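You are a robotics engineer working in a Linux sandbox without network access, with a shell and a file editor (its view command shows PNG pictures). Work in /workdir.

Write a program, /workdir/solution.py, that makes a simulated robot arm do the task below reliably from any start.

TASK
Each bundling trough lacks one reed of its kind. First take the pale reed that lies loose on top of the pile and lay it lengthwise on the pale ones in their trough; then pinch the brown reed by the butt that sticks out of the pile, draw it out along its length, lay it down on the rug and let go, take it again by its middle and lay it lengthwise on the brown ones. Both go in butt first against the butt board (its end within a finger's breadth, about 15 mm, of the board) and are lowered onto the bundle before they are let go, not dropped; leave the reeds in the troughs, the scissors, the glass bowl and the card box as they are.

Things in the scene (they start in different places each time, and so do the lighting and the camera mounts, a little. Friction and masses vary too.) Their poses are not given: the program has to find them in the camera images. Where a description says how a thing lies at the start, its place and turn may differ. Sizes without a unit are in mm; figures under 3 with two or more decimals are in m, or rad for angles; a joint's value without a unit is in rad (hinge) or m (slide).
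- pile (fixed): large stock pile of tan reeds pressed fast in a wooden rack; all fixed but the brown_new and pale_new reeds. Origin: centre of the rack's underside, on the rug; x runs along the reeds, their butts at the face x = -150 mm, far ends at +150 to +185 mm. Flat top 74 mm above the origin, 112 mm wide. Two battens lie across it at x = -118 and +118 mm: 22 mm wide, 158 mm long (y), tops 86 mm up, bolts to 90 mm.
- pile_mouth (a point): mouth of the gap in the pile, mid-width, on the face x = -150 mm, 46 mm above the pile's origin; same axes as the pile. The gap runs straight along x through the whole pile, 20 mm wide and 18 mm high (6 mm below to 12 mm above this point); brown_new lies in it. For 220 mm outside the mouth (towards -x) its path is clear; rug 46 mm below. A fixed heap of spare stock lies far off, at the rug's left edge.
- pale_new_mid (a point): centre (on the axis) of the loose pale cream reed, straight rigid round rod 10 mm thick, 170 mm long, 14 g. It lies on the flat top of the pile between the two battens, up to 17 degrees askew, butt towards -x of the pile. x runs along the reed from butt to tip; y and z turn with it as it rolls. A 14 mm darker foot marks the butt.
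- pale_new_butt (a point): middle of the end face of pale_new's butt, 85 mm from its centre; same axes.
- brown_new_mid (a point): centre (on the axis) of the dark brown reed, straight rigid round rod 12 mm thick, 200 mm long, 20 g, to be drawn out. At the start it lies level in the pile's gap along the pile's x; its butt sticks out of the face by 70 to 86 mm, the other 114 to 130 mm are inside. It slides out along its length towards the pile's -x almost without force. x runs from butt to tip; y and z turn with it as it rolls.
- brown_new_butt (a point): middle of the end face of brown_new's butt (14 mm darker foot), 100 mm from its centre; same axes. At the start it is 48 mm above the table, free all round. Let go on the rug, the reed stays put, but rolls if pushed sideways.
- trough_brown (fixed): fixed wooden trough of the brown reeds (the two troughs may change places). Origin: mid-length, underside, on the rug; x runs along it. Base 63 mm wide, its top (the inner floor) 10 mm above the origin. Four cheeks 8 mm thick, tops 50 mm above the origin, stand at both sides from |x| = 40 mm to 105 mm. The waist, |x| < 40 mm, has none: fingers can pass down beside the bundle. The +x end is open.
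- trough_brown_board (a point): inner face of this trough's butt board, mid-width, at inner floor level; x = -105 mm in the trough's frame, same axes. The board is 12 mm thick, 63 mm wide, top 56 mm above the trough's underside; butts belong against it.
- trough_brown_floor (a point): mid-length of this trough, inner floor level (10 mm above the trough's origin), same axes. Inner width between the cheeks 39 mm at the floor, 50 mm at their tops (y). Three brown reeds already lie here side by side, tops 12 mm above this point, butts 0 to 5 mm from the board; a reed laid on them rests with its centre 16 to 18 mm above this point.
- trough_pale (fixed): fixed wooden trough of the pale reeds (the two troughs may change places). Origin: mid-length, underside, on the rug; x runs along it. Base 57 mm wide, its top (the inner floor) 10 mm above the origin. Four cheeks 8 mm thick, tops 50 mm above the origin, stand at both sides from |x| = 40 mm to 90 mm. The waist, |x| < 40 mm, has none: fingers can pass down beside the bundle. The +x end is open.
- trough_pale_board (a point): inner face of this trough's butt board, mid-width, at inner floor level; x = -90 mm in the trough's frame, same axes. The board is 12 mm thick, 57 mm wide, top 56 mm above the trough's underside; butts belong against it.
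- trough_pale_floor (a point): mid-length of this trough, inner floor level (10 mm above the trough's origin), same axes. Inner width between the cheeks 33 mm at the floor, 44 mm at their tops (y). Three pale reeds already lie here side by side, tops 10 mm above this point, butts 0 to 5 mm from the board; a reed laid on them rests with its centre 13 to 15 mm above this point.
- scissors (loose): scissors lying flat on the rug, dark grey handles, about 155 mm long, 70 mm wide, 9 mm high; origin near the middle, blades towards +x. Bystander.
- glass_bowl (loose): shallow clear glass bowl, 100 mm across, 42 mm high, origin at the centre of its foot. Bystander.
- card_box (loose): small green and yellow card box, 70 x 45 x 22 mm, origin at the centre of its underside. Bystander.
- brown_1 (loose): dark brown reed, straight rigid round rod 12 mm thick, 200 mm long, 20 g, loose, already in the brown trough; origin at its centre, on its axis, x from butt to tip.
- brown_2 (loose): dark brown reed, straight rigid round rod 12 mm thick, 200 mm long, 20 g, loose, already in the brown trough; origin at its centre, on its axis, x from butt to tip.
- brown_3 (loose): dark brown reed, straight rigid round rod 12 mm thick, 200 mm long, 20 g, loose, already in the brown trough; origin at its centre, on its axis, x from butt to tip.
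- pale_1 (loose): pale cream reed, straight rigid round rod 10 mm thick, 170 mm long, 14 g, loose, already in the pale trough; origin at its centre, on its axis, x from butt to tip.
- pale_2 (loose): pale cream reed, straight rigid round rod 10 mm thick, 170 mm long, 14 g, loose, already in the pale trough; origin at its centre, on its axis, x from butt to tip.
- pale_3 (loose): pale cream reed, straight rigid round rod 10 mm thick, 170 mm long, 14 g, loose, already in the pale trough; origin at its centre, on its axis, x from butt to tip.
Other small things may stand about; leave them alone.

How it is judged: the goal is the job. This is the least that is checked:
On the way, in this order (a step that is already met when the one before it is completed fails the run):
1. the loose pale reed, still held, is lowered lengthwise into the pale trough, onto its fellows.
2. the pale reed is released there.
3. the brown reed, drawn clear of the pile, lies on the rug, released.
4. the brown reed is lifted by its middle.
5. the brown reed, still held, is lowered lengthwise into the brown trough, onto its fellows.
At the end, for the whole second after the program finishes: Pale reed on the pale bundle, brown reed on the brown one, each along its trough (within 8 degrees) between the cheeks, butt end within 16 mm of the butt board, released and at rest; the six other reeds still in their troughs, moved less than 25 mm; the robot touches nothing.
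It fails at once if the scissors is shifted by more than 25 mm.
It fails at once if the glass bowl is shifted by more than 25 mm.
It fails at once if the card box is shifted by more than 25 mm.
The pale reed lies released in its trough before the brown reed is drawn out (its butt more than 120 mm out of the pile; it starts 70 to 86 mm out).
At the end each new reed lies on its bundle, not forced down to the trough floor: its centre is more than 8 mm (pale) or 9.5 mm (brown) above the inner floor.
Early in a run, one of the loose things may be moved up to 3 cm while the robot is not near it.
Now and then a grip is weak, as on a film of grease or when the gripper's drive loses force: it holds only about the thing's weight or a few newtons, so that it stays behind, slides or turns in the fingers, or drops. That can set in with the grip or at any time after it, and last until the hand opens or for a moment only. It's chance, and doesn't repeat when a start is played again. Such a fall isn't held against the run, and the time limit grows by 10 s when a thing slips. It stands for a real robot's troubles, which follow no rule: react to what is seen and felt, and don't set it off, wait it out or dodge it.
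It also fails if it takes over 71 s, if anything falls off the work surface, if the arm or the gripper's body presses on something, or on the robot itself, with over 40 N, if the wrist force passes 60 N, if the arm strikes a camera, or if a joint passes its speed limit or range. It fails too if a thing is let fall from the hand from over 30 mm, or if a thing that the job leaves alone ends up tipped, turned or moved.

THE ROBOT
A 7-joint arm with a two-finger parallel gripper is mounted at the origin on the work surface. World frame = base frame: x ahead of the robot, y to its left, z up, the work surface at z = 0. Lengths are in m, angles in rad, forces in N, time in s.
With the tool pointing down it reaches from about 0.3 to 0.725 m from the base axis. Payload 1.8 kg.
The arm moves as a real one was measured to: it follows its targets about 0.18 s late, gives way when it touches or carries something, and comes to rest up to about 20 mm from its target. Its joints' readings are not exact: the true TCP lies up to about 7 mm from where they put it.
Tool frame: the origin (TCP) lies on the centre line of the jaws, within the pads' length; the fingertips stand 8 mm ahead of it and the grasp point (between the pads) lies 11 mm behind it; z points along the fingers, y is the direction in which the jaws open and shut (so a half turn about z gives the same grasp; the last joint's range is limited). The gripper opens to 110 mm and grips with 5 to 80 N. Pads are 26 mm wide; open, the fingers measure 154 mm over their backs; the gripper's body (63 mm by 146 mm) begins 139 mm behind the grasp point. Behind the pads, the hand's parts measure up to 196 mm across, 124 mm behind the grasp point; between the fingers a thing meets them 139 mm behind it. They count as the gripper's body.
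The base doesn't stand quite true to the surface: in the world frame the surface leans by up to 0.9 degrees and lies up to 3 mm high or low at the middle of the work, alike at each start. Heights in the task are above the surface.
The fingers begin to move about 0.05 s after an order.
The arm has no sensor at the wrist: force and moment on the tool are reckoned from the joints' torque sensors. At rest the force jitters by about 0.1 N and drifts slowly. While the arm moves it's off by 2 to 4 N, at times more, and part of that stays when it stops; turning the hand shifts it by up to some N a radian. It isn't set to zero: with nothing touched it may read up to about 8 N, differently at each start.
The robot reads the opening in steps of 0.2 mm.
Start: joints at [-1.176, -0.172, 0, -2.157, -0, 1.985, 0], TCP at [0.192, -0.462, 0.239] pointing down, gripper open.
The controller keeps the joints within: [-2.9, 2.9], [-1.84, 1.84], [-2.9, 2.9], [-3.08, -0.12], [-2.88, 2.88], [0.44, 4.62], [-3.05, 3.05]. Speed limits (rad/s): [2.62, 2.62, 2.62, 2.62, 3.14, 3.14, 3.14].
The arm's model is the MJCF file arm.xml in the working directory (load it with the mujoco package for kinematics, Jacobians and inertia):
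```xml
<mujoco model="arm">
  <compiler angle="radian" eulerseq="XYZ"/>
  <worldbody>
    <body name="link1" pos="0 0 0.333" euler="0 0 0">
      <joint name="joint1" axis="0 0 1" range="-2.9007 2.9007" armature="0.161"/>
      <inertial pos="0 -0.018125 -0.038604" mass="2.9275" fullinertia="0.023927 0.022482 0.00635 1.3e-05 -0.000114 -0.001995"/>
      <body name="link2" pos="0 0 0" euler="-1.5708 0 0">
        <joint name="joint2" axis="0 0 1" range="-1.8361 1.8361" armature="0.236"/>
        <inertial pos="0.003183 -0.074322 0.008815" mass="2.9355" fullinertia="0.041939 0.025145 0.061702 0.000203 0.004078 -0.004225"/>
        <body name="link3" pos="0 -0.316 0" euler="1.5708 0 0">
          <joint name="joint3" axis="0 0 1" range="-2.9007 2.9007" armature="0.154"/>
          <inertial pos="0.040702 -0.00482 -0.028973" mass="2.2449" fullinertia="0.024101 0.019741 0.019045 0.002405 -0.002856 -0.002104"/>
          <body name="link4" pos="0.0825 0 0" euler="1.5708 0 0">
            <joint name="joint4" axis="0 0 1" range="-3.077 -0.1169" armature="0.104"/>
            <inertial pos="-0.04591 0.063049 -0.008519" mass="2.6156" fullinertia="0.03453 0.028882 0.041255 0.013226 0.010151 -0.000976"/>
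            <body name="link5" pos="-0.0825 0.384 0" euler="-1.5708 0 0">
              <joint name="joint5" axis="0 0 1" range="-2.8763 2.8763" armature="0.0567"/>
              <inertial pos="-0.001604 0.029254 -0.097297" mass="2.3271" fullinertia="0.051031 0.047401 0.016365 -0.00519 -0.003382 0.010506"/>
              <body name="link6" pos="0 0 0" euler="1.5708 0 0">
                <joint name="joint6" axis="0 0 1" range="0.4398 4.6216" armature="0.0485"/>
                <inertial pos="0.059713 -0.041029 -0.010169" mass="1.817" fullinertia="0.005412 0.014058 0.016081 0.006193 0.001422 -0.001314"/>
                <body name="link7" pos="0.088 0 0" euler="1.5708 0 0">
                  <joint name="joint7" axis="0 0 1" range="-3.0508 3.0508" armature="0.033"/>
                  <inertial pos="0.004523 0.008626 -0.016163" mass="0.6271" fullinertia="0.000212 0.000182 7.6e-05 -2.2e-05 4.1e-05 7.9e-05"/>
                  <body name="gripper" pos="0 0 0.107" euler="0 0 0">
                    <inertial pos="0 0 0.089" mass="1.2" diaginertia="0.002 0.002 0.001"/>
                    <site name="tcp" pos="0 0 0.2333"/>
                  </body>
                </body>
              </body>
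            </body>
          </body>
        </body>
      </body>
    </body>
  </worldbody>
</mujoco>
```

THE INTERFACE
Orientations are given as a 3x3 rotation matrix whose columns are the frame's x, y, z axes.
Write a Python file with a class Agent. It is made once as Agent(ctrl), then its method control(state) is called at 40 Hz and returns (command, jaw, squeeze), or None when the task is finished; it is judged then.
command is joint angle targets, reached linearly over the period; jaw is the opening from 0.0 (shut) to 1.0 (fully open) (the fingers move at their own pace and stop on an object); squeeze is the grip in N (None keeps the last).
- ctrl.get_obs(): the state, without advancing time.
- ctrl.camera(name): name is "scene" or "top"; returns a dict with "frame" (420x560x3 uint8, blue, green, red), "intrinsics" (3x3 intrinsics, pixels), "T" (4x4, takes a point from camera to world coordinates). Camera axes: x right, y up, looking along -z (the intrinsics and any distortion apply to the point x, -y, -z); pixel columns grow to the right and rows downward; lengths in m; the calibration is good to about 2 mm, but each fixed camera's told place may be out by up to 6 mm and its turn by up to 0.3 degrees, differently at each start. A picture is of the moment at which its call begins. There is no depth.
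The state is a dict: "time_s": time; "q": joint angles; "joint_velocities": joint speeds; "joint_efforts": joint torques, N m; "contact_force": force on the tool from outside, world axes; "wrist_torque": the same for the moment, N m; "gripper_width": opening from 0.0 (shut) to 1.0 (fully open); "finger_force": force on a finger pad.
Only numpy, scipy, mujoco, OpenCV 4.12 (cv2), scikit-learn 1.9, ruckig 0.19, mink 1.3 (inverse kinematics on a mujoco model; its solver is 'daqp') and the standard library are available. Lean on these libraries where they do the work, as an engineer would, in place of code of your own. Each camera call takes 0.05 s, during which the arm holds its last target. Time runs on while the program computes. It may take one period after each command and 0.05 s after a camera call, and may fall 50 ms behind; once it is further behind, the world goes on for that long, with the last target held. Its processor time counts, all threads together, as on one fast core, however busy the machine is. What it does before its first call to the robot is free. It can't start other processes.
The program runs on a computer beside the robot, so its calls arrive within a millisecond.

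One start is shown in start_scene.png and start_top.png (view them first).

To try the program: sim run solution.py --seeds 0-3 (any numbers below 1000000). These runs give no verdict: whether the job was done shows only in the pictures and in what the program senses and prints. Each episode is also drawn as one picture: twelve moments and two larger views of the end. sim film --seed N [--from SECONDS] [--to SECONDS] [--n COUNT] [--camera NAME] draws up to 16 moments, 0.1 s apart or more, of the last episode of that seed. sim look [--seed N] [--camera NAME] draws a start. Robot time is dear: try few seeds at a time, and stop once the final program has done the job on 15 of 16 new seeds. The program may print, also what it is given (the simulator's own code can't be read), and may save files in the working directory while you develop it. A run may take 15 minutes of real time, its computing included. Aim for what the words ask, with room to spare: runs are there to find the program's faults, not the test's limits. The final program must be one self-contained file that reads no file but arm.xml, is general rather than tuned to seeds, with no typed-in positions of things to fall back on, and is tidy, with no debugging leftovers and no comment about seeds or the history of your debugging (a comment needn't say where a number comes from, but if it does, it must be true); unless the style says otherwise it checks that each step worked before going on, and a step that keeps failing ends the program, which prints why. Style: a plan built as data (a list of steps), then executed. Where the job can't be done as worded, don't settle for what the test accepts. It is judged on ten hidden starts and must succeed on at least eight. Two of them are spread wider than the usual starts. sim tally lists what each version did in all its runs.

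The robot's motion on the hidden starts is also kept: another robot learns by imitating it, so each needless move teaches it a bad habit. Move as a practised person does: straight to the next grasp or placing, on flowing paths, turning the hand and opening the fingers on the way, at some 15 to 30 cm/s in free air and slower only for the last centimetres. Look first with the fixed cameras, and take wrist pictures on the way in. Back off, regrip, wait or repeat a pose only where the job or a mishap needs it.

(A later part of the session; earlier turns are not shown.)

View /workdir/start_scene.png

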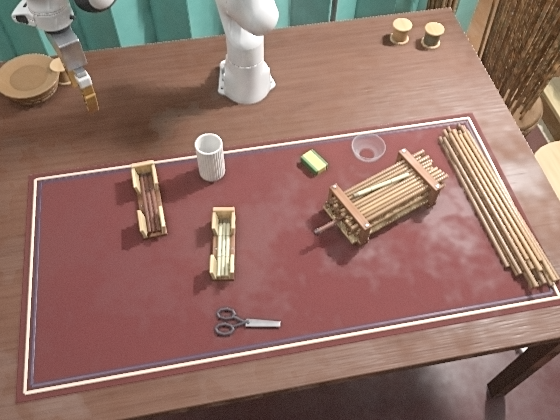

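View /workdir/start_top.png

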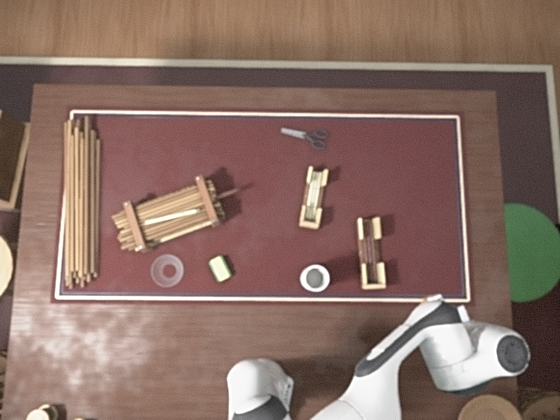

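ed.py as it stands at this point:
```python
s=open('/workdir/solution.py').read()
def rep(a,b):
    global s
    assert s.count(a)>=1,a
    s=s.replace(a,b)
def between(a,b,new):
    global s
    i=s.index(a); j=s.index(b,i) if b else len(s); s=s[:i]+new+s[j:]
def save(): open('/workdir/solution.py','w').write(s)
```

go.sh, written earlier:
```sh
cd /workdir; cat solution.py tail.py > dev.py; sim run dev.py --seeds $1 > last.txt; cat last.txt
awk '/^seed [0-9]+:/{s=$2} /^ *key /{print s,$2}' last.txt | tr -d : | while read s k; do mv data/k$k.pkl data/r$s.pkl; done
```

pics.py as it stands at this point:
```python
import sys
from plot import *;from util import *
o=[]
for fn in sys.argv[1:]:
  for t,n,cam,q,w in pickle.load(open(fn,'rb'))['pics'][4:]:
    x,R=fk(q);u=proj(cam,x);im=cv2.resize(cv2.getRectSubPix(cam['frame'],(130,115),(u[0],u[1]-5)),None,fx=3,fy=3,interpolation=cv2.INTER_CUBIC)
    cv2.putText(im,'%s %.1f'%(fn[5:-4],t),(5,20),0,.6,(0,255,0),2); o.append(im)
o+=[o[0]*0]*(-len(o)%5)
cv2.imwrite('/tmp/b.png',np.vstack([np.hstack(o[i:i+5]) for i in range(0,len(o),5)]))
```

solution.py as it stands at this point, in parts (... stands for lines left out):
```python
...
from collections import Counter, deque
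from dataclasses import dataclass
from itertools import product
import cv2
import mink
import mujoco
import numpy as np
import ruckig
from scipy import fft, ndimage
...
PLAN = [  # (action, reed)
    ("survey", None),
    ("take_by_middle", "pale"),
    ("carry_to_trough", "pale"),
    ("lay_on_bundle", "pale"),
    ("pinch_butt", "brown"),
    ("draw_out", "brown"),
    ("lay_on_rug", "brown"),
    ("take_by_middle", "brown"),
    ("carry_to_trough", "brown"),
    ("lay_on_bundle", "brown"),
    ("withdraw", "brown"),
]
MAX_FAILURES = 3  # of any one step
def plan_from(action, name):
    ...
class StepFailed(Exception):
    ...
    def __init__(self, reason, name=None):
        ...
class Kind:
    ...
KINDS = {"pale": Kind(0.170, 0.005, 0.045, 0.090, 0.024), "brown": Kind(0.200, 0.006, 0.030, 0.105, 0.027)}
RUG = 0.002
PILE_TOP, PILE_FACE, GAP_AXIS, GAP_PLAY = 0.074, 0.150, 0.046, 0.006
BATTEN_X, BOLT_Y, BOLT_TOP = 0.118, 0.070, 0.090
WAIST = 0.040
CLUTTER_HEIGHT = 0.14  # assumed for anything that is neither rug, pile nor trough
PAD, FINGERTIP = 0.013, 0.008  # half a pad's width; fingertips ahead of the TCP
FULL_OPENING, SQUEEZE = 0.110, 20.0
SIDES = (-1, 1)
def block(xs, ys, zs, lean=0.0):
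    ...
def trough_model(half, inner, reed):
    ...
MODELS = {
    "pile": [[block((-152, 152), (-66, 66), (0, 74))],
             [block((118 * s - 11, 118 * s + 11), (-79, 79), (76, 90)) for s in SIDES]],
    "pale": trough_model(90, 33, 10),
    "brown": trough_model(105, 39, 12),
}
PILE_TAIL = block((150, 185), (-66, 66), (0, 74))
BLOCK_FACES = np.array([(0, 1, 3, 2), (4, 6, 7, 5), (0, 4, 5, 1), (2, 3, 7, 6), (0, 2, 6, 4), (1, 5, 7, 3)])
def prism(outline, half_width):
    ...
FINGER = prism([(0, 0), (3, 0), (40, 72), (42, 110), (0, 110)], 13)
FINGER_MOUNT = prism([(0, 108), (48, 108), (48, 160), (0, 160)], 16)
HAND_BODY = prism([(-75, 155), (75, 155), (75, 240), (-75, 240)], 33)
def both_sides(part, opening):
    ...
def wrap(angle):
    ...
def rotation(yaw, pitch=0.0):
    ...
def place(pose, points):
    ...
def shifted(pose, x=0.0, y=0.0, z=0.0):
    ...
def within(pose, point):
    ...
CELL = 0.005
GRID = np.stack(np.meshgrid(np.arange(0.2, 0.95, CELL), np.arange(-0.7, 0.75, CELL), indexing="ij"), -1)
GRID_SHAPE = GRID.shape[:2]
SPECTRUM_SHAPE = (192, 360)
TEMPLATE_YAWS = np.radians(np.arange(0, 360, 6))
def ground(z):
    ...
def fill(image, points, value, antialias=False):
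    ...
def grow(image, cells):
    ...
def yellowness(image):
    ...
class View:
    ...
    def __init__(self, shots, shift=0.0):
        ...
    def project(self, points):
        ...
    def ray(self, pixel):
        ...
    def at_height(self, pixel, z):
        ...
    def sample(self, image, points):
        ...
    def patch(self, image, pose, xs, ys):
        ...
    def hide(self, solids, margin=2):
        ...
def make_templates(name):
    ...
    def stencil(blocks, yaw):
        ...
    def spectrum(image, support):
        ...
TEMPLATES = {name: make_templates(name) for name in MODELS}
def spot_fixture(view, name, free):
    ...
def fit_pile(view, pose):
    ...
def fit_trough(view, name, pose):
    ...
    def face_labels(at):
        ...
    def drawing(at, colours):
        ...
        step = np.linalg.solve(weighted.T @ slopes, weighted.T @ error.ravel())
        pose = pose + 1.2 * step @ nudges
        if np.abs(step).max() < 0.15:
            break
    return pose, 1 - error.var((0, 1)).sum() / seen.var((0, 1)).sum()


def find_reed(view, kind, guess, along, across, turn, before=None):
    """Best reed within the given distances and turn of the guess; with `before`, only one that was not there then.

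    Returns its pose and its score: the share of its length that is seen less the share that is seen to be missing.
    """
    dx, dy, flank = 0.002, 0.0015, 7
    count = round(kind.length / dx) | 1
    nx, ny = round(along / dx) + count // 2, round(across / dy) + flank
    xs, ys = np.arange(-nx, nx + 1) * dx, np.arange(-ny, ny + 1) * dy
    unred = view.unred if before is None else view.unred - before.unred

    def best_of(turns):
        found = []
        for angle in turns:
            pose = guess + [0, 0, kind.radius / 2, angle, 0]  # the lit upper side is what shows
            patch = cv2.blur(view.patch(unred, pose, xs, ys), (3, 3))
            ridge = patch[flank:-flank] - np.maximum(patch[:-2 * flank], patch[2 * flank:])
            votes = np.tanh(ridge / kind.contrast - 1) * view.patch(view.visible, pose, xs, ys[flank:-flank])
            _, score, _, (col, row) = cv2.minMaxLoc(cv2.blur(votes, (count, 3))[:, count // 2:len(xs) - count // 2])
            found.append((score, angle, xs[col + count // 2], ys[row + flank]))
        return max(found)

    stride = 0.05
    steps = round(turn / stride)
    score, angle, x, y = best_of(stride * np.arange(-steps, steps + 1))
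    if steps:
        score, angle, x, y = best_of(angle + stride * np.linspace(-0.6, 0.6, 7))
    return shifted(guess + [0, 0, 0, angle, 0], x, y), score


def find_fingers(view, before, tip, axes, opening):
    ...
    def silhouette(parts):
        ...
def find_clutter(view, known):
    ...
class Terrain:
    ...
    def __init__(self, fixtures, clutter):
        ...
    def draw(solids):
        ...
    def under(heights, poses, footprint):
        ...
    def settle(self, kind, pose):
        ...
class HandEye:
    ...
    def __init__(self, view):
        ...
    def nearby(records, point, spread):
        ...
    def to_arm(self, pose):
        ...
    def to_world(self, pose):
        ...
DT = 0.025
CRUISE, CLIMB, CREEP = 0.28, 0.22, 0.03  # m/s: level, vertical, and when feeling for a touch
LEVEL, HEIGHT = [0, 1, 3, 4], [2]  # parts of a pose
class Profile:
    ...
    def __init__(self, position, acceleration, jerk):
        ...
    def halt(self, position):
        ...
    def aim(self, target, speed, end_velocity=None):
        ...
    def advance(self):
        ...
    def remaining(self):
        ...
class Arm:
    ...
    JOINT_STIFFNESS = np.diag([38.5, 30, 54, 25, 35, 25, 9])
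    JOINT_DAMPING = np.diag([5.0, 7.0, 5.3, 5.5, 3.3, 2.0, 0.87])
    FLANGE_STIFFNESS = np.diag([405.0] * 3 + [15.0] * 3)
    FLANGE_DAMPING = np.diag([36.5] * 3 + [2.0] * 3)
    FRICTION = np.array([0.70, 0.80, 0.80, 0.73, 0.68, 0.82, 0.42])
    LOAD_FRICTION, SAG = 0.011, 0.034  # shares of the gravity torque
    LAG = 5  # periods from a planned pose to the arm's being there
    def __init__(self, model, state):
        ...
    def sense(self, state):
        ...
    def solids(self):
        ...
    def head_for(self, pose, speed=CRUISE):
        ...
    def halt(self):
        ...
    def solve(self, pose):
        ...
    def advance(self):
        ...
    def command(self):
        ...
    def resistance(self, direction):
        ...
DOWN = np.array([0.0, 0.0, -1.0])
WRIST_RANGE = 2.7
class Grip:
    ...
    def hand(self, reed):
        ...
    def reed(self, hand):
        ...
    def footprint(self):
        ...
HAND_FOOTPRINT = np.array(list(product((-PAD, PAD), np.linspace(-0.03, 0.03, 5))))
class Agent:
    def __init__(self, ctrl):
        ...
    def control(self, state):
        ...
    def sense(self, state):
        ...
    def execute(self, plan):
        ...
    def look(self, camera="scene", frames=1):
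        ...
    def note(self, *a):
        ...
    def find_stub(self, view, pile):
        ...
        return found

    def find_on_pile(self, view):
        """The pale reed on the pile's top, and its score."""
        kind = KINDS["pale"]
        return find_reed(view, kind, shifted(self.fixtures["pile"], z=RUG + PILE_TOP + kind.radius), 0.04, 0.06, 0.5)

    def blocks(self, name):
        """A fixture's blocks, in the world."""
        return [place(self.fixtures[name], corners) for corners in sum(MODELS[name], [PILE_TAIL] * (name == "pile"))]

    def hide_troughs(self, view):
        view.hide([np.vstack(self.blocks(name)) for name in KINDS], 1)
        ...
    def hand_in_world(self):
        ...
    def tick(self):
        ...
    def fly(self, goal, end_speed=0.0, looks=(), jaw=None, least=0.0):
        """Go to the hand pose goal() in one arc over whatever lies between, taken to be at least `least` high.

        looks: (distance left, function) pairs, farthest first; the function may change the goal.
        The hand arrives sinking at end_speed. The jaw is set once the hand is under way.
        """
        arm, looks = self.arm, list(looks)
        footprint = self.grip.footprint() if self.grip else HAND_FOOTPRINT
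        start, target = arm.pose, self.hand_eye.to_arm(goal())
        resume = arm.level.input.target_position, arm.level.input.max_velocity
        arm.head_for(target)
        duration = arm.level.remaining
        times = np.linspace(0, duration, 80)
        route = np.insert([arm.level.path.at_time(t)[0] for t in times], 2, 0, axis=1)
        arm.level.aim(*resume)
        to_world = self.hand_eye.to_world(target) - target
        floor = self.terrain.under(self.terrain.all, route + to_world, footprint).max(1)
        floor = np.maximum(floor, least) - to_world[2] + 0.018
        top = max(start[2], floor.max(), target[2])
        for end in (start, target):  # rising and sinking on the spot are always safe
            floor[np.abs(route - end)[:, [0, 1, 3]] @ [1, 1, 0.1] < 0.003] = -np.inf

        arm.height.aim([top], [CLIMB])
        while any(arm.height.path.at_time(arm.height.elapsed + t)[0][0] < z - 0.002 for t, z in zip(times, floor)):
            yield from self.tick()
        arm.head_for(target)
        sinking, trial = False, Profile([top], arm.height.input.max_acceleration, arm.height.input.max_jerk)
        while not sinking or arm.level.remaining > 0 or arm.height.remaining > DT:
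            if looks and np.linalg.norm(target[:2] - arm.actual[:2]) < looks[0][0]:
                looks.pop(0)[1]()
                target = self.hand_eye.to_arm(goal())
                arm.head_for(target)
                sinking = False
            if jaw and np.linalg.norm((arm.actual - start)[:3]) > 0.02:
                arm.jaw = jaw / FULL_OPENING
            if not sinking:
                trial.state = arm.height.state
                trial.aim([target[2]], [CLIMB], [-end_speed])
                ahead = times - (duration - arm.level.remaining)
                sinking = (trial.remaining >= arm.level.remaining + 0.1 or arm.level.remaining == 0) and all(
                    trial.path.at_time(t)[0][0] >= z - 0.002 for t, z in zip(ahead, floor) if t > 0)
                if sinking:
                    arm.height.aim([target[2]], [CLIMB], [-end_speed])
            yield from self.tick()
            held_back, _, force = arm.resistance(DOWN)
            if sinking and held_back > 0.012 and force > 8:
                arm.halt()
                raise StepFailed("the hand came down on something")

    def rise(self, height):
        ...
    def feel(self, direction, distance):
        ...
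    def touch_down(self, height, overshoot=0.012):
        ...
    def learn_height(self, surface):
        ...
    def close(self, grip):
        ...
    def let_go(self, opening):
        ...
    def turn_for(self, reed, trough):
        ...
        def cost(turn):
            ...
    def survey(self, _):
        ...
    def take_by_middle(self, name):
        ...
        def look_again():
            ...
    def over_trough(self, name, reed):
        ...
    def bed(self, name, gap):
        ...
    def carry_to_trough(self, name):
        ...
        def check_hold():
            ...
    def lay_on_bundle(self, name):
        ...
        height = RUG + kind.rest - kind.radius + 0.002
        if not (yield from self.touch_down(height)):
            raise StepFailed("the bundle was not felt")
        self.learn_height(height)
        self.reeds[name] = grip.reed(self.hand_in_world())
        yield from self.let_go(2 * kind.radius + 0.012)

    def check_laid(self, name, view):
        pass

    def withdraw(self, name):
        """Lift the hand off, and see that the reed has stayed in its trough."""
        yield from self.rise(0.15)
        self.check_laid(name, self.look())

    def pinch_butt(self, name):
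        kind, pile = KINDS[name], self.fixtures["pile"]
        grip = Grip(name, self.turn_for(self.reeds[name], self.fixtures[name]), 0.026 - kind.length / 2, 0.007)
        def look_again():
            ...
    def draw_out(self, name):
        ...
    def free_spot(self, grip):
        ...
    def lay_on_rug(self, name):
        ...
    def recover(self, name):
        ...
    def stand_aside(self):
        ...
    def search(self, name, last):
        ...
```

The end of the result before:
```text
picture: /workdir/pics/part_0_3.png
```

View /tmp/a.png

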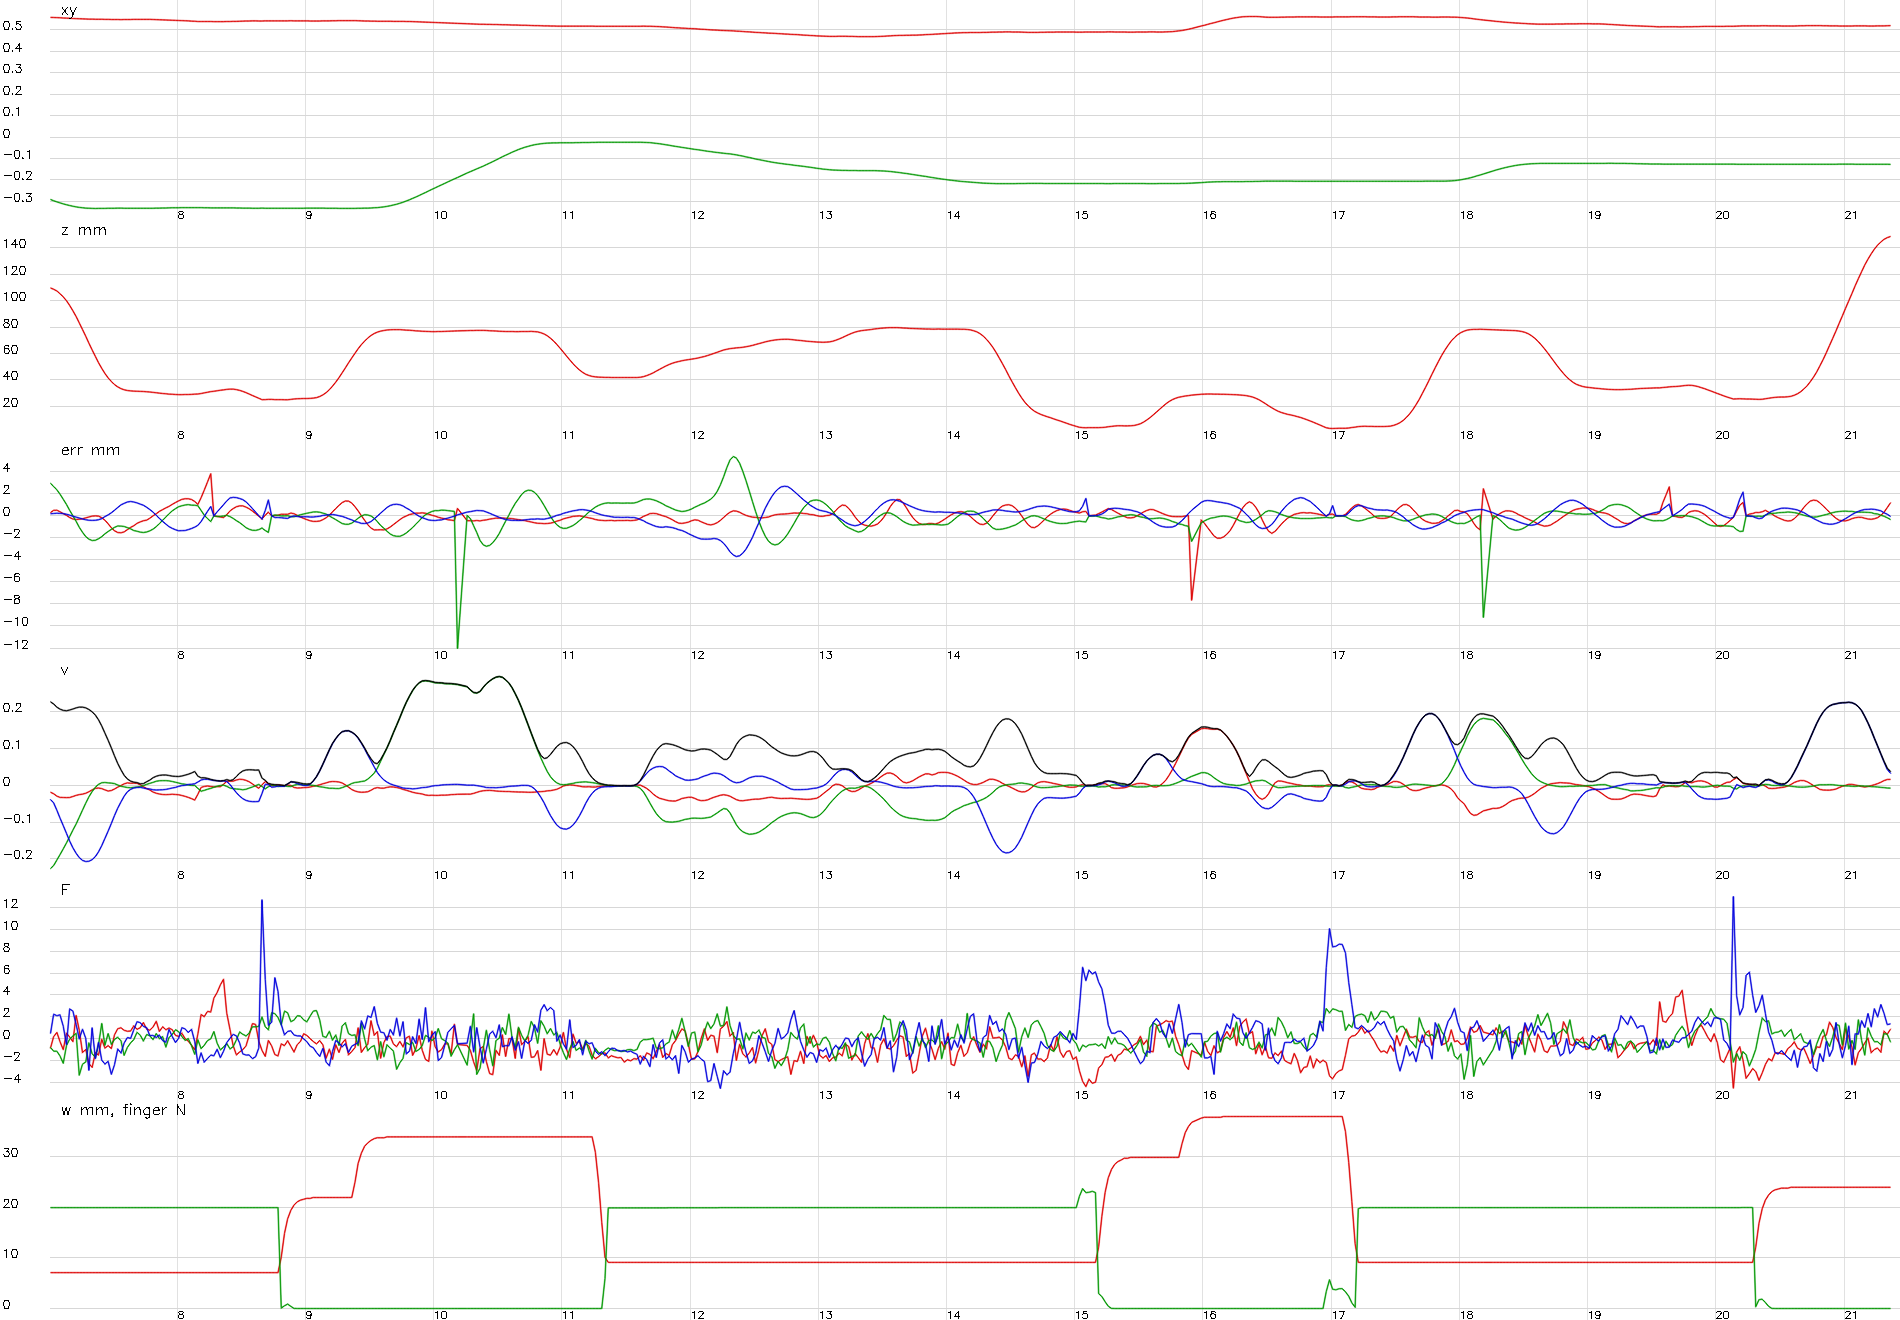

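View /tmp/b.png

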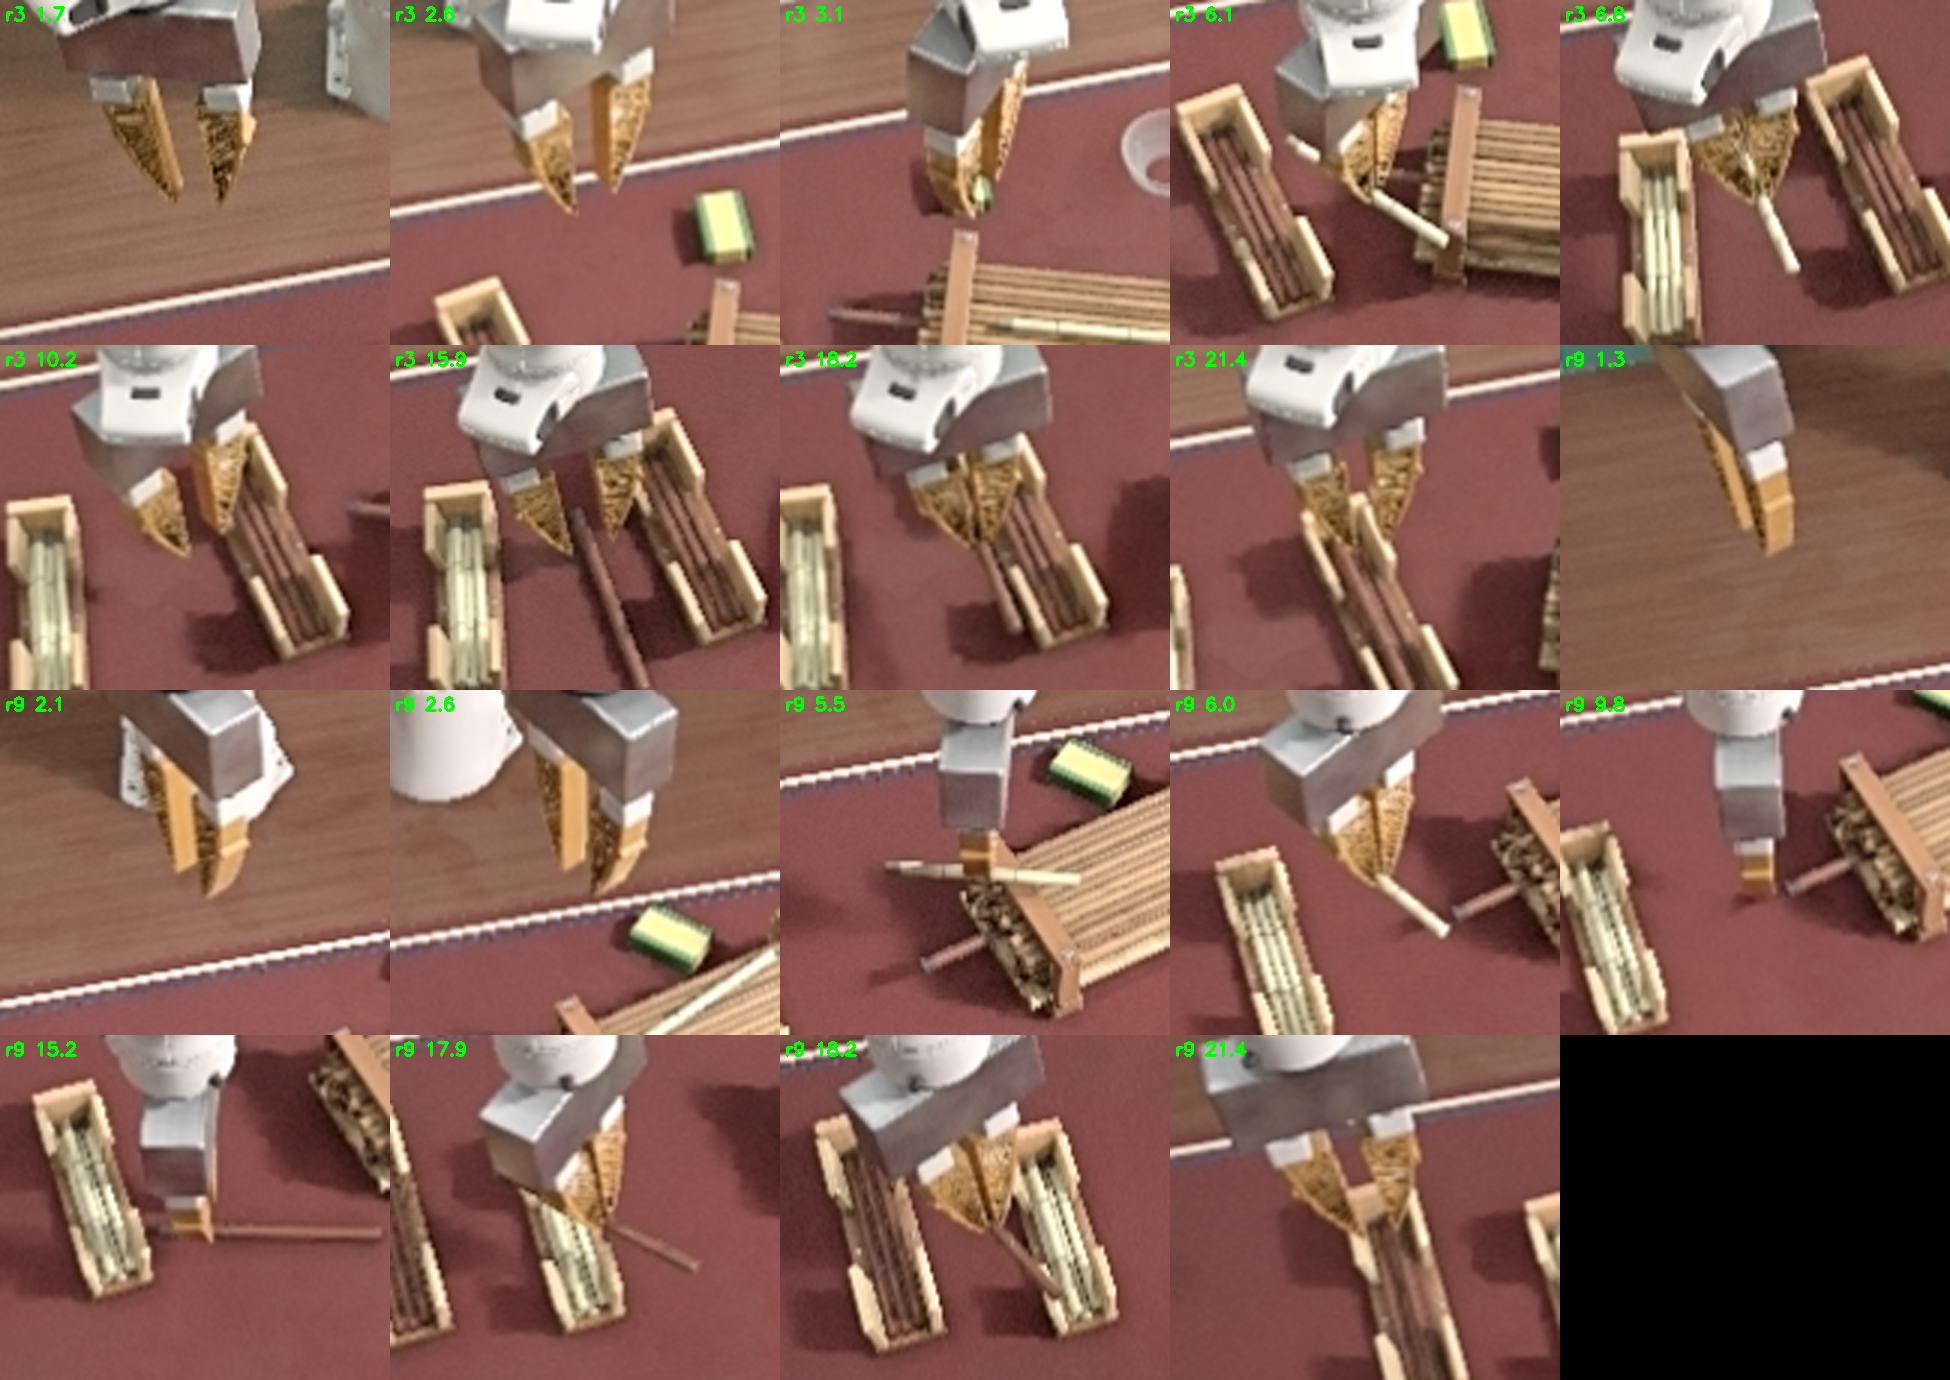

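```bash
cd /workdir; cat > laid.py <<'E'
import sys,pickle
exec(open('solution.py').read())
o=[]
for fn in sys.argv[1:]:
    d=pickle.load(open(fn,'rb')); P=d['pics']; b=View([p[2] for p in P[2:4]]); a=View([[p for p in P if p[1]=='scene'][-1][2]]); row=[]
    for n,k in KINDS.items():
        pose=shifted(d['fix'][n],z=RUG+k.rest+.002); xs=np.arange(-130,140,.6)/1e3; ys=np.arange(-36,36,.6)/1e3
        A,B=(v.patch(v.image,pose,xs,ys) for v in(a,b)); D=128+200*np.log((A+20)/(B+20)); im=np.vstack([B,A,D]).clip(0,255).astype(np.uint8)
        for x in(-k.board,-k.board+k.length,-k.board+k.length+.016): c=int((x+.13)/.0006); im[::4,c]=(255,0,0)
        cv2.putText(im,fn[5:-4],(5,20),0,.6,(0,255,0),2); row.append(im)
    o.append(np.hstack(row))
o+=[o[0]*0]*(len(o)%2)
cv2.imwrite('/tmp/b.png',np.vstack([np.hstack(o[i:i+2]) for i in range(0,len(o),2)]))
E
python laid.py data/r3.pkl data/r9.pkl
```

View /tmp/b.png

View /workdir/pics/part_0_3.png

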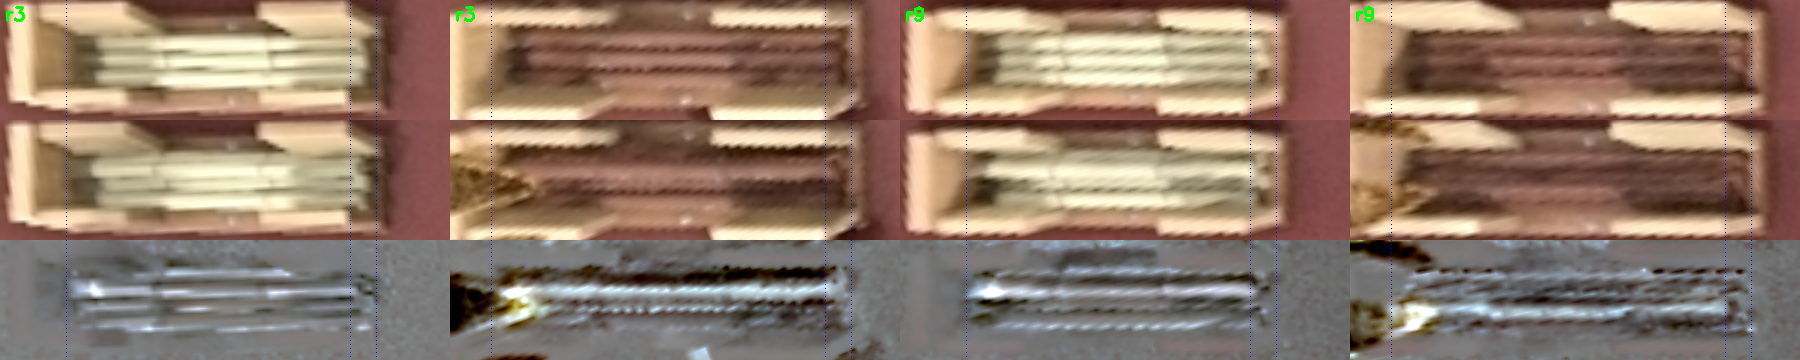

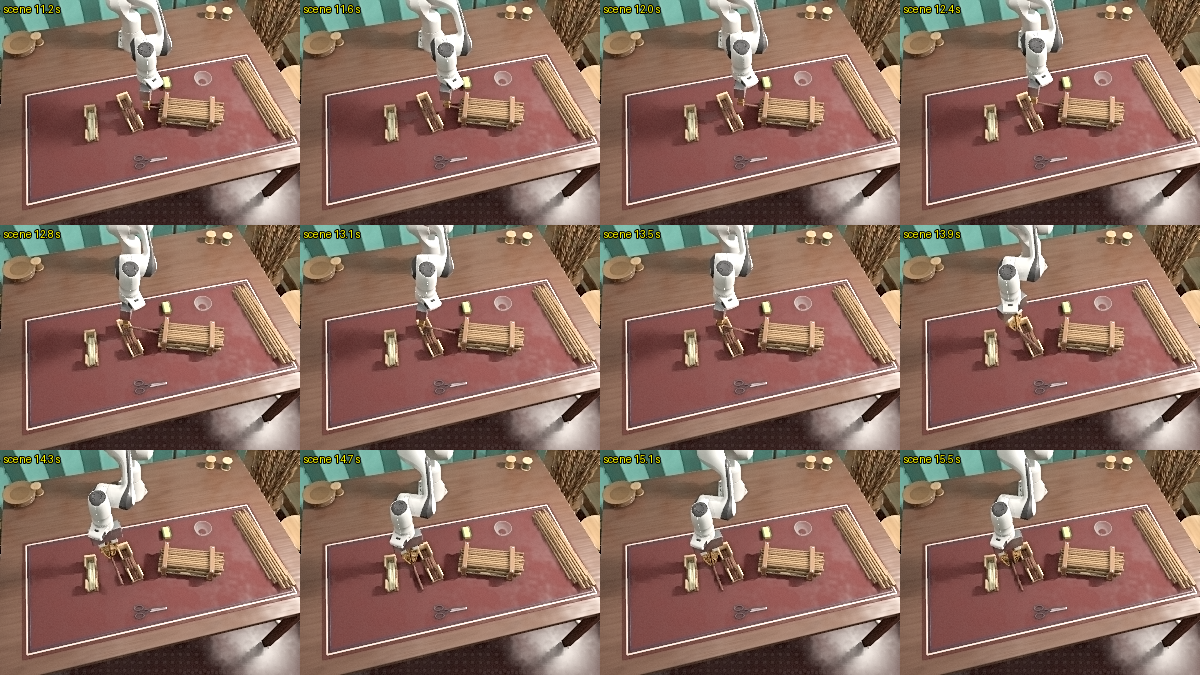

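```bash
cd /workdir; python - <<'E'
from ed import *
rep('''def find_reed(view, kind, guess, along, across, turn, before=None):
    """Best reed within the given distances and turn of the guess; with `before`, only one that was not there then.

''','''def find_reed(view, kind, guess, along, across, turn, before=None, on_bundle=False):
    """Best reed within the given distances and turn of the guess; with `before`, only one that was not there then.

    A reed is known by its colour or, on a bundle of the same colour, by the dark groove that it has covered.
''')
rep("dx, dy, flank = 0.002, 0.0015, 7","dx, dy, flank = 0.002, 0.0015, 5 if on_bundle else 7")
rep("    unred = view.unred if before is None else view.unred - before.unred\n","""    if on_bundle:
        feature, contrast = cv2.log((view.image[..., 1] + 20) / (before.image[..., 1] + 20)), 0.05
    else:
        feature, contrast = view.unred - (before.unred if before else 0), kind.contrast
""")
rep("view.patch(unred,","view.patch(feature,"); rep("ridge / kind.contrast","ridge / contrast")
rep("top = max(start[2], floor.max(), target[2])","top = max(start[2], floor.max() + min(0.06 * np.linalg.norm(target[:2] - start[:2]) + 0.012, 0.03), target[2])")
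rep("""    def check_laid(self, name, view):
        pass
""",'''    def check_laid(self, name, view):
        """See that a reed that was let go has stayed on its bundle, against the board."""
        reed, score = self.find_in_trough(view, name)
        gap = within(self.bed(name, 0.0), reed)[0]
        self.note("laid", name, within(self.bed(name, 0.0), reed) * 1000, score)
''')
rep("    def blocks(self, name):",'''    def find_in_trough(self, view, name):
        """The new reed on its bundle, and its score."""
        return find_reed(view, KINDS[name], self.bed(name, 0.02), 0.03, 0.012, 0.05, self.first_views["scene"], on_bundle=True)

    def blocks(self, name):''')
save()
E
sh go.sh 0-2,4,6,7 | grep -v -e fingers -e "^    0.20"
```

```text
seed 0: ran (24.61 s, 0.28 s of it while the program computed)
  peaks (forces smoothed over 0.04 s; joint_speed as a share of its limit): {'wrist_N': 8.51, 'joint_speed': 0.44}
  printed:
    1.66 again [0. 0. 0.] 0.0 0.88
    2.56 again [0. 0. 0.] 0.0 0.87
    3.03 again [-2. -0.  0.] 0.0 0.8
    4.08 touch [ 0.  0. -1.] [ 467.8  243.2   77.2 1371.3    0.2] [ 481.9  237.6   77.2 1371.3    0.2] 2.03 8.6 2
    4.36 closed 7.11
    5.58 held [ 2.  -1.5 -0. ] -0.57 0.23
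    6.06 held [10.3  3.7 -0. ] -4.58 0.32
    7.66 touch [-1.  0.  0.] [ 540.4 -138.2   31.5  -34.5   -9.2] [ 557.3 -141.7   32.8  -34.5   -9.2] 2.74 3.32 6
    8.18 touch [ 0.  0. -1.] [ 543.6 -139.    23.3  -34.2   -7.8] [ 560.5 -142.5   24.5  -34.2   -7.8] 1.58 4.18 3
    9.88 laid pale [-0.  -4.5  0. ] 0.94
    9.88 stub [-46.   0.   0.] 0.21
    11.08 closed 0.51
    12.13 still there? 0.24
    12.53 laid pale [-0.  -4.5  0. ] 0.94
    12.53 stub [ 2.  -1.5  0. ] 0.18
    13.23 closed 9.14
    13.23 draw 0.12 True
    14.81 spot [ 20.5 -37.6 -56.4] -30.26
    16.66 touch [ 0.  0. -1.] [ 511.5  -64.1    1.9 1143.4    0.2] [ 530.1  -68.5    3.3 1143.4    0.2] 1.49 7.34 3
    17.46 again [ 6.  -4.6  0. ] -0.57 0.66
    18.43 touch [ 0.  0. -1.] [ 547.9    7.7    1.6 1135.1    0.7] [ 565.     2.9    2.9 1135.1    0.7] 1.75 8.55 3
    18.68 closed 9.14
    19.93 held [0.1 3.  0. ] -1.15 0.18
    20.36 held [-1.7  7.6 -0. ] -2.29 0.15
    21.68 touch [-1.   0.1  0. ] [ 467.5 -345.3   33.  -133.9   -7.1] [ 484.1 -347.9   34.3 -133.9   -7.1] 2.58 2.93 4
    22.13 touch [ 0.  0. -1.] [ 470.5 -347.    26.4 -133.9   -6.4] [ 487.1 -349.6   27.7 -133.9   -6.4] 1.08 2.54 3
    23.31 laid brown [14.  9.  0.] 0.44
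    23.3 s: both reeds are in their troughs
    key 45044 slow [(0.0, 0.91), (3.0, 0.06)]
seed 1: ran (24.06 s, 0.33 s of it while the program computed)
  peaks (forces smoothed over 0.04 s; joint_speed as a share of its limit): {'wrist_N': 7.96, 'joint_speed': 0.51}
  printed:
    1.53 again [0. 0. 0.] 0.0 0.86
    2.41 again [0. 0. 0.] 0.0 0.86
    2.91 again [0. 0. 0.] 0.0 0.87
    3.93 touch [ 0.  0. -1.] [  527.5   167.6    77.1 -1804.5    -0.1] [  520.2   166.     77.1 -1804.5    -0.1] 1.13 11.82 2
    4.21 closed 7.11
    5.56 held [-2.  0.  0.] -1.15 0.36
    6.21 held [12.   1.1  0. ] -1.72 0.42
    7.63 touch [-1.   0.1  0. ] [  526.4  -307.8    31.1 -3234.4     7.9] [  518.3  -312.2    32.2 -3234.4     7.9] 3.88 5.25 6
    8.11 touch [ 0.  0. -1.] [  528.6  -309.1    24.3 -3233.8     4.6] [  520.6  -313.5    25.4 -3233.8     4.6] 1.56 5.88 5
    10.53 laid pale [-10.   -4.5   0. ] 0.59
    10.53 stub [ 0.  -1.5  0. ] 0.27
    12.61 closed 9.14
    12.61 draw 0.12 True
    14.16 spot [-141.9  -51.3  -75.5] -104.97
    16.86 touch [ 0.  0. -1.] [ 558.1 -214.7    1.8 -143.4    0.1] [ 550.8 -218.9    4.1 -143.4    0.1] 2.65 6.29 2
    17.63 again [-4. -3.  0.] -0.57 0.78
    18.76 touch [ 0.  0. -1.] [ 627.3 -228.     1.7 -153.8   -0.8] [ 620.5 -231.4    3.9 -153.8   -0.8] 1.14 6.37 3
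    19.01 closed 9.14
    19.83 held [ 2.3  4.4 -0. ] -3.44 0.36
    21.03 touch [-1.  0.  0.] [ 568.1 -135.5   32.2  -16.6   -5.2] [ 561.4 -138.9   34.2  -16.6   -5.2] 1.06 2.7 2
    21.56 touch [ 0.  0. -1.] [ 571.8 -136.5   23.9  -16.7   -5.6] [ 565.  -139.9   25.9  -16.7   -5.6] 1.53 5.13 4
    22.76 laid brown [15.9 -6.   0. ] 0.83
    22.8 s: both reeds are in their troughs
    key 71882 slow [(0.0, 0.88)]
seed 2: ran (21.55 s, 0.38 s of it while the program computed)
  peaks (forces smoothed over 0.04 s; joint_speed as a share of its limit): {'wrist_N': 8.07, 'joint_speed': 0.37}
  printed:
    2.15 again [0. 0. 0.] 0.0 0.91
    3.05 again [0. 0. 0.] 0.0 0.91
    3.52 again [0. 0. 0.] 0.0 0.92
    4.62 touch [ 0.  0. -1.] [ 579.5  321.9   76.7 1219.9   -0.8] [ 584.   316.3   76.7 1219.9   -0.8] 2.29 7.26 2
    4.90 closed 7.11
    6.22 held [ 2.  -1.5  0. ] 0.0 0.41
    6.90 held [ 6.5  7.1 -0. ] -4.01 0.36
    8.40 touch [-1.   0.1  0. ] [ 596.8 -162.9   32.3 -127.6  -12.6] [ 601.8 -170.7   33.  -127.6  -12.6] 5.19 3.47 9
    8.93 touch [ 0.  0. -1.] [ 599.6 -163.6   23.8 -127.3  -10.6] [ 604.5 -171.4   24.5 -127.3  -10.6] 1.35 3.38 4
    10.35 laid pale [12.   4.5  0. ] 0.66
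    10.35 stub [-0.  -1.5  0. ] 0.3
    11.45 closed 9.14
    11.45 draw 0.12 False
    12.57 spot [-19.5   0.1 -39.1] 0.01
    13.47 touch [ 0.  0. -1.] [ 533.5  -19.1    1.9 1427.2    0. ] [ 537.8  -26.7    3.3 1427.2    0. ] 1.01 5.87 3
    14.25 again [ 4.  -0.1  0. ] -1.15 0.66
    15.22 touch [ 0.  0. -1.] [ 545.2   58.7    1.6 1408.5   -0. ] [ 551.3   51.3    2.9 1408.5   -0. ] 1.03 7.58 3
    15.47 closed 9.14
    16.60 held [ 4.1  2.9 -0. ] -1.72 0.26
    17.12 held [ 8.3  7.2 -0. ] -2.29 0.38
    18.60 touch [-1.  -0.1  0. ] [ 531.4 -350.2   33.2   53.4   -8.1] [ 534.8 -358.6   34.5   53.4   -8.1] 3.37 2.76 5
    19.07 touch [ 0.  0. -1.] [ 534.7 -350.8   26.3   53.2   -6.7] [ 538.1 -359.2   27.6   53.2   -6.7] 1.47 2.87 4
    20.25 laid brown [10.1  6.1  0. ] 0.72
    20.2 s: both reeds are in their troughs
    key 86646 slow [(0.0, 0.91), (2.1, 0.06)]
seed 4: ran (24.53 s, 0.36 s of it while the program computed)
  peaks (forces smoothed over 0.04 s; joint_speed as a share of its limit): {'wrist_N': 7.82, 'joint_speed': 0.46}
  printed:
    1.71 again [0. 0. 0.] 0.0 0.92
    2.63 again [0. 0. 0.] 0.0 0.92
    3.11 again [0. 0. 0.] 0.0 0.85
    4.16 touch [ 0.  0. -1.] [  552.4   214.9    76.7 -1702.8    -0.1] [  569.    212.     76.7 -1702.8    -0.1] 1.54 10.38 2
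    4.43 closed 7.11
    5.83 still there? 0.64
    5.88 again [0. 0. 0.] 0.0 0.65
    5.93 again [0. 0. 0.] 0.0 0.65
    5.98 again [0. 0. 0.] 0.0 0.65
    6.88 touch [ 0.  0. -1.] [  556.7   212.1    75.8 -1710.2    -1.1] [  577.6   208.9    76.6 -1710.2    -1.1] 1.09 3.79 8
    7.16 closed 5.75
    8.68 held [ 9.7 -7.9 -0. ] -2.29 0.33
    9.68 held [-11.9  -2.2   0. ] 3.44 0.12
    11.16 touch [-1. -0.  0.] [  430.6  -407.9    30.8 -3102.      4.9] [  443.5  -409.2    31.4 -3102.      4.9] 2.43 2.68 5
    11.68 touch [ 0.  0. -1.] [  433.5  -410.     25.4 -3100.6     4.2] [  446.5  -411.3    26.1 -3100.6     4.2] 4.52 3.0 8
    13.08 laid pale [-2.  -4.7  0. ] 0.5
    13.08 stub [0. 0. 0.] 0.29
    14.71 closed 7.95
    14.71 draw 0.12 False
    15.83 spot [-19.8  -0.2 -39.7] -0.03
    16.76 touch [ 0.  0. -1.] [  581.9  -126.3     1.2 -1530.8    -0.4] [  596.7  -128.4     2.7 -1530.8    -0.4] 1.09 7.03 2
    17.53 again [ 2. -3.  0.] 0.57 0.66
    18.51 touch [ 0.  0. -1.] [  581.3   -49.3     1.8 -1519.4    -0. ] [  595.7   -51.      2.6 -1519.4    -0. ] 1.19 6.18 2
    18.76 closed 7.95
    19.73 held [6.  1.4 0. ] -1.15 0.34
    21.43 touch [-1.   0.1  0. ] [  581.9  -292.4    32.8 -3193.7     4.2] [  593.3  -294.1    34.2 -3193.7     4.2] 1.08 2.76 3
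    21.98 touch [ 0.  0. -1.] [  584.5  -293.4    25.3 -3193.3     2.7] [  596.   -295.1    26.7 -3193.3     2.7] 3.14 3.21 7
    23.18 laid brown [ 6.  -4.4  0. ] 0.69
    23.2 s: both reeds are in their troughs
    key 82749 slow [(0.0, 0.95), (5.8, 0.22)]
seed 6: ran (24.52 s, 0.2 s of it while the program computed)
  peaks (forces smoothed over 0.04 s; joint_speed as a share of its limit): {'wrist_N': 7.66, 'joint_speed': 0.39}
  printed:
    1.68 again [0. 0. 0.] 0.0 0.87
    2.58 again [0. 0. 0.] 0.0 0.86
    3.05 again [0. 0. 0.] 0.0 0.83
    4.10 touch [ 0.  0. -1.] [ 684.2  157.3   76.6 1381.3   -0.3] [ 686.4  157.1   76.6 1381.3   -0.3] 2.14 8.45 2
    4.38 closed 7.11
    5.58 held [ 2.  -1.5 -0. ] -1.15 0.23
    6.00 held [ 8.  -1.5  0. ] 0.0 0.35
    7.42 touch [-1.  0.  0.] [ 548.5 -193.2   30.4  -24.3   -6.5] [ 551.2 -193.    31.   -24.3   -6.5] 1.68 4.06 3
    7.90 touch [ 0.  0. -1.] [ 552.  -194.3   23.9  -23.9   -5.8] [ 554.6 -194.1   24.5  -23.9   -5.8] 1.92 5.0 4
    9.43 laid pale [2.  4.5 0. ] 0.86
    9.43 stub [-46.  -0.   0.] 0.21
    10.65 closed 0.51
    11.70 still there? 0.24
    12.10 laid pale [2.  4.5 0. ] 0.86
    12.10 stub [0. 0. 0.] 0.24
    12.78 closed 9.14
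    12.78 draw 0.13 True
    14.43 spot [ 29.7 -36.6 -52.6] -30.05
    16.48 touch [ 0.  0. -1.] [ 553.8 -119.5    2.1  655.1   -1.1] [ 558.1 -120.1    3.5  655.1   -1.1] 1.6 6.21 3
    17.25 again [ 1.9 -1.6  0. ] -2.29 0.71
    18.18 touch [ 0.  0. -1.] [614.1 -74.    1.7 615.6   0.1] [618.  -74.6   3.2 615.6   0.1] 1.64 6.35 2
    18.43 closed 9.14
    19.57 held [-11.4  -8.4   0. ] 4.58 0.0
    20.02 held [2.1 7.5 0. ] -1.15 0.32
    21.60 touch [-1.  -0.1  0. ] [ 450.6 -417.    33.5  119.8   -6.1] [ 453.8 -417.3   34.9  119.8   -6.1] 4.85 3.26 8
    22.05 touch [ 0.  0. -1.] [ 453.3 -418.    27.1  122.    -4.3] [ 456.4 -418.2   28.5  122.    -4.3] 1.18 4.02 3
    23.23 laid brown [0.  0.4 0. ] 0.64
    23.2 s: both reeds are in their troughs
    key 42482 slow [(0.0, 0.56)]
seed 7: ran (23.82 s, 0.29 s of it while the program computed)
  peaks (forces smoothed over 0.04 s; joint_speed as a share of its limit): {'wrist_N': 8.53, 'joint_speed': 0.46}
  printed:
    2.14 again [0. 0. 0.] 0.0 0.84
    3.04 again [-0.  -1.5  0. ] 0.0 0.82
    3.52 again [0.  1.5 0. ] 0.0 0.84
    4.59 touch [ 0.  0. -1.] [  492.7   379.3    76.8 -1728.2     0. ] [  501.9   374.4    76.8 -1728.2     0. ] 1.59 11.19 2
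    4.87 closed 7.11
    6.54 held [ 1.8 -7.5 -0. ] -1.15 0.58
    7.72 held [12.2  2.2 -0. ] -4.01 0.34
    9.24 touch [-1.  -0.2  0. ] [  561.8  -340.1    31.7 -2946.3     7.9] [  573.4  -344.9    32.5 -2946.3     7.9] 4.01 2.53 7
    9.72 touch [ 0.  0. -1.] [  564.2  -340.5    24.7 -2944.9     4.1] [  575.8  -345.2    25.5 -2944.9     4.1] 1.45 5.74 4
    11.37 laid pale [-0.  -4.5  0. ] 0.74
    11.37 stub [0. 0. 0.] 0.28
    13.97 closed 9.14
    13.97 draw 0.12 False
    15.09 spot [-17.6  -0.2 -38.6] 0.07
    16.02 touch [ 0.  0. -1.] [ 480.9   22.8    1.7 1544.1   -0.5] [ 495.1   16.3    3.4 1544.1   -0.5] 1.63 3.17 4
    16.79 again [ 1.9 -6.   0. ] -1.15 0.56
    17.82 touch [ 0.  0. -1.] [ 487.7   99.1    0.9 1525.9   -0.4] [ 501.6   93.4    2.3 1525.9   -0.4] 1.83 5.92 2
    18.07 closed 7.95
    19.02 held [ 4.  -1.5 -0. ] -0.57 0.3
    20.79 touch [-1. -0.  0.] [ 574.5 -135.5   33.    20.8   -9.3] [ 586.8 -140.7   34.5   20.8   -9.3] 3.95 2.97 7
    21.32 touch [ 0.  0. -1.] [ 578.  -136.2   24.3   21.7   -9.3] [ 590.4 -141.4   25.8   21.7   -9.3] 1.17 2.87 4
    22.52 laid brown [ 6. -6.  0.] 0.72
    22.5 s: both reeds are in their troughs
    key 38411 slow [(0.0, 0.77)]
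seed 0 drawn, picture: /workdir/pics/film_31_0.png
seed 1 drawn, picture: /workdir/pics/film_31_1.png
seed 2 drawn, picture: /workdir/pics/film_31_2.png
seed 4 drawn, picture: /workdir/pics/film_31_4.png
seed 6 drawn, picture: /workdir/pics/film_31_6.png
seed 7 drawn, picture: /workdir/pics/film_31_7.png
6 run
```

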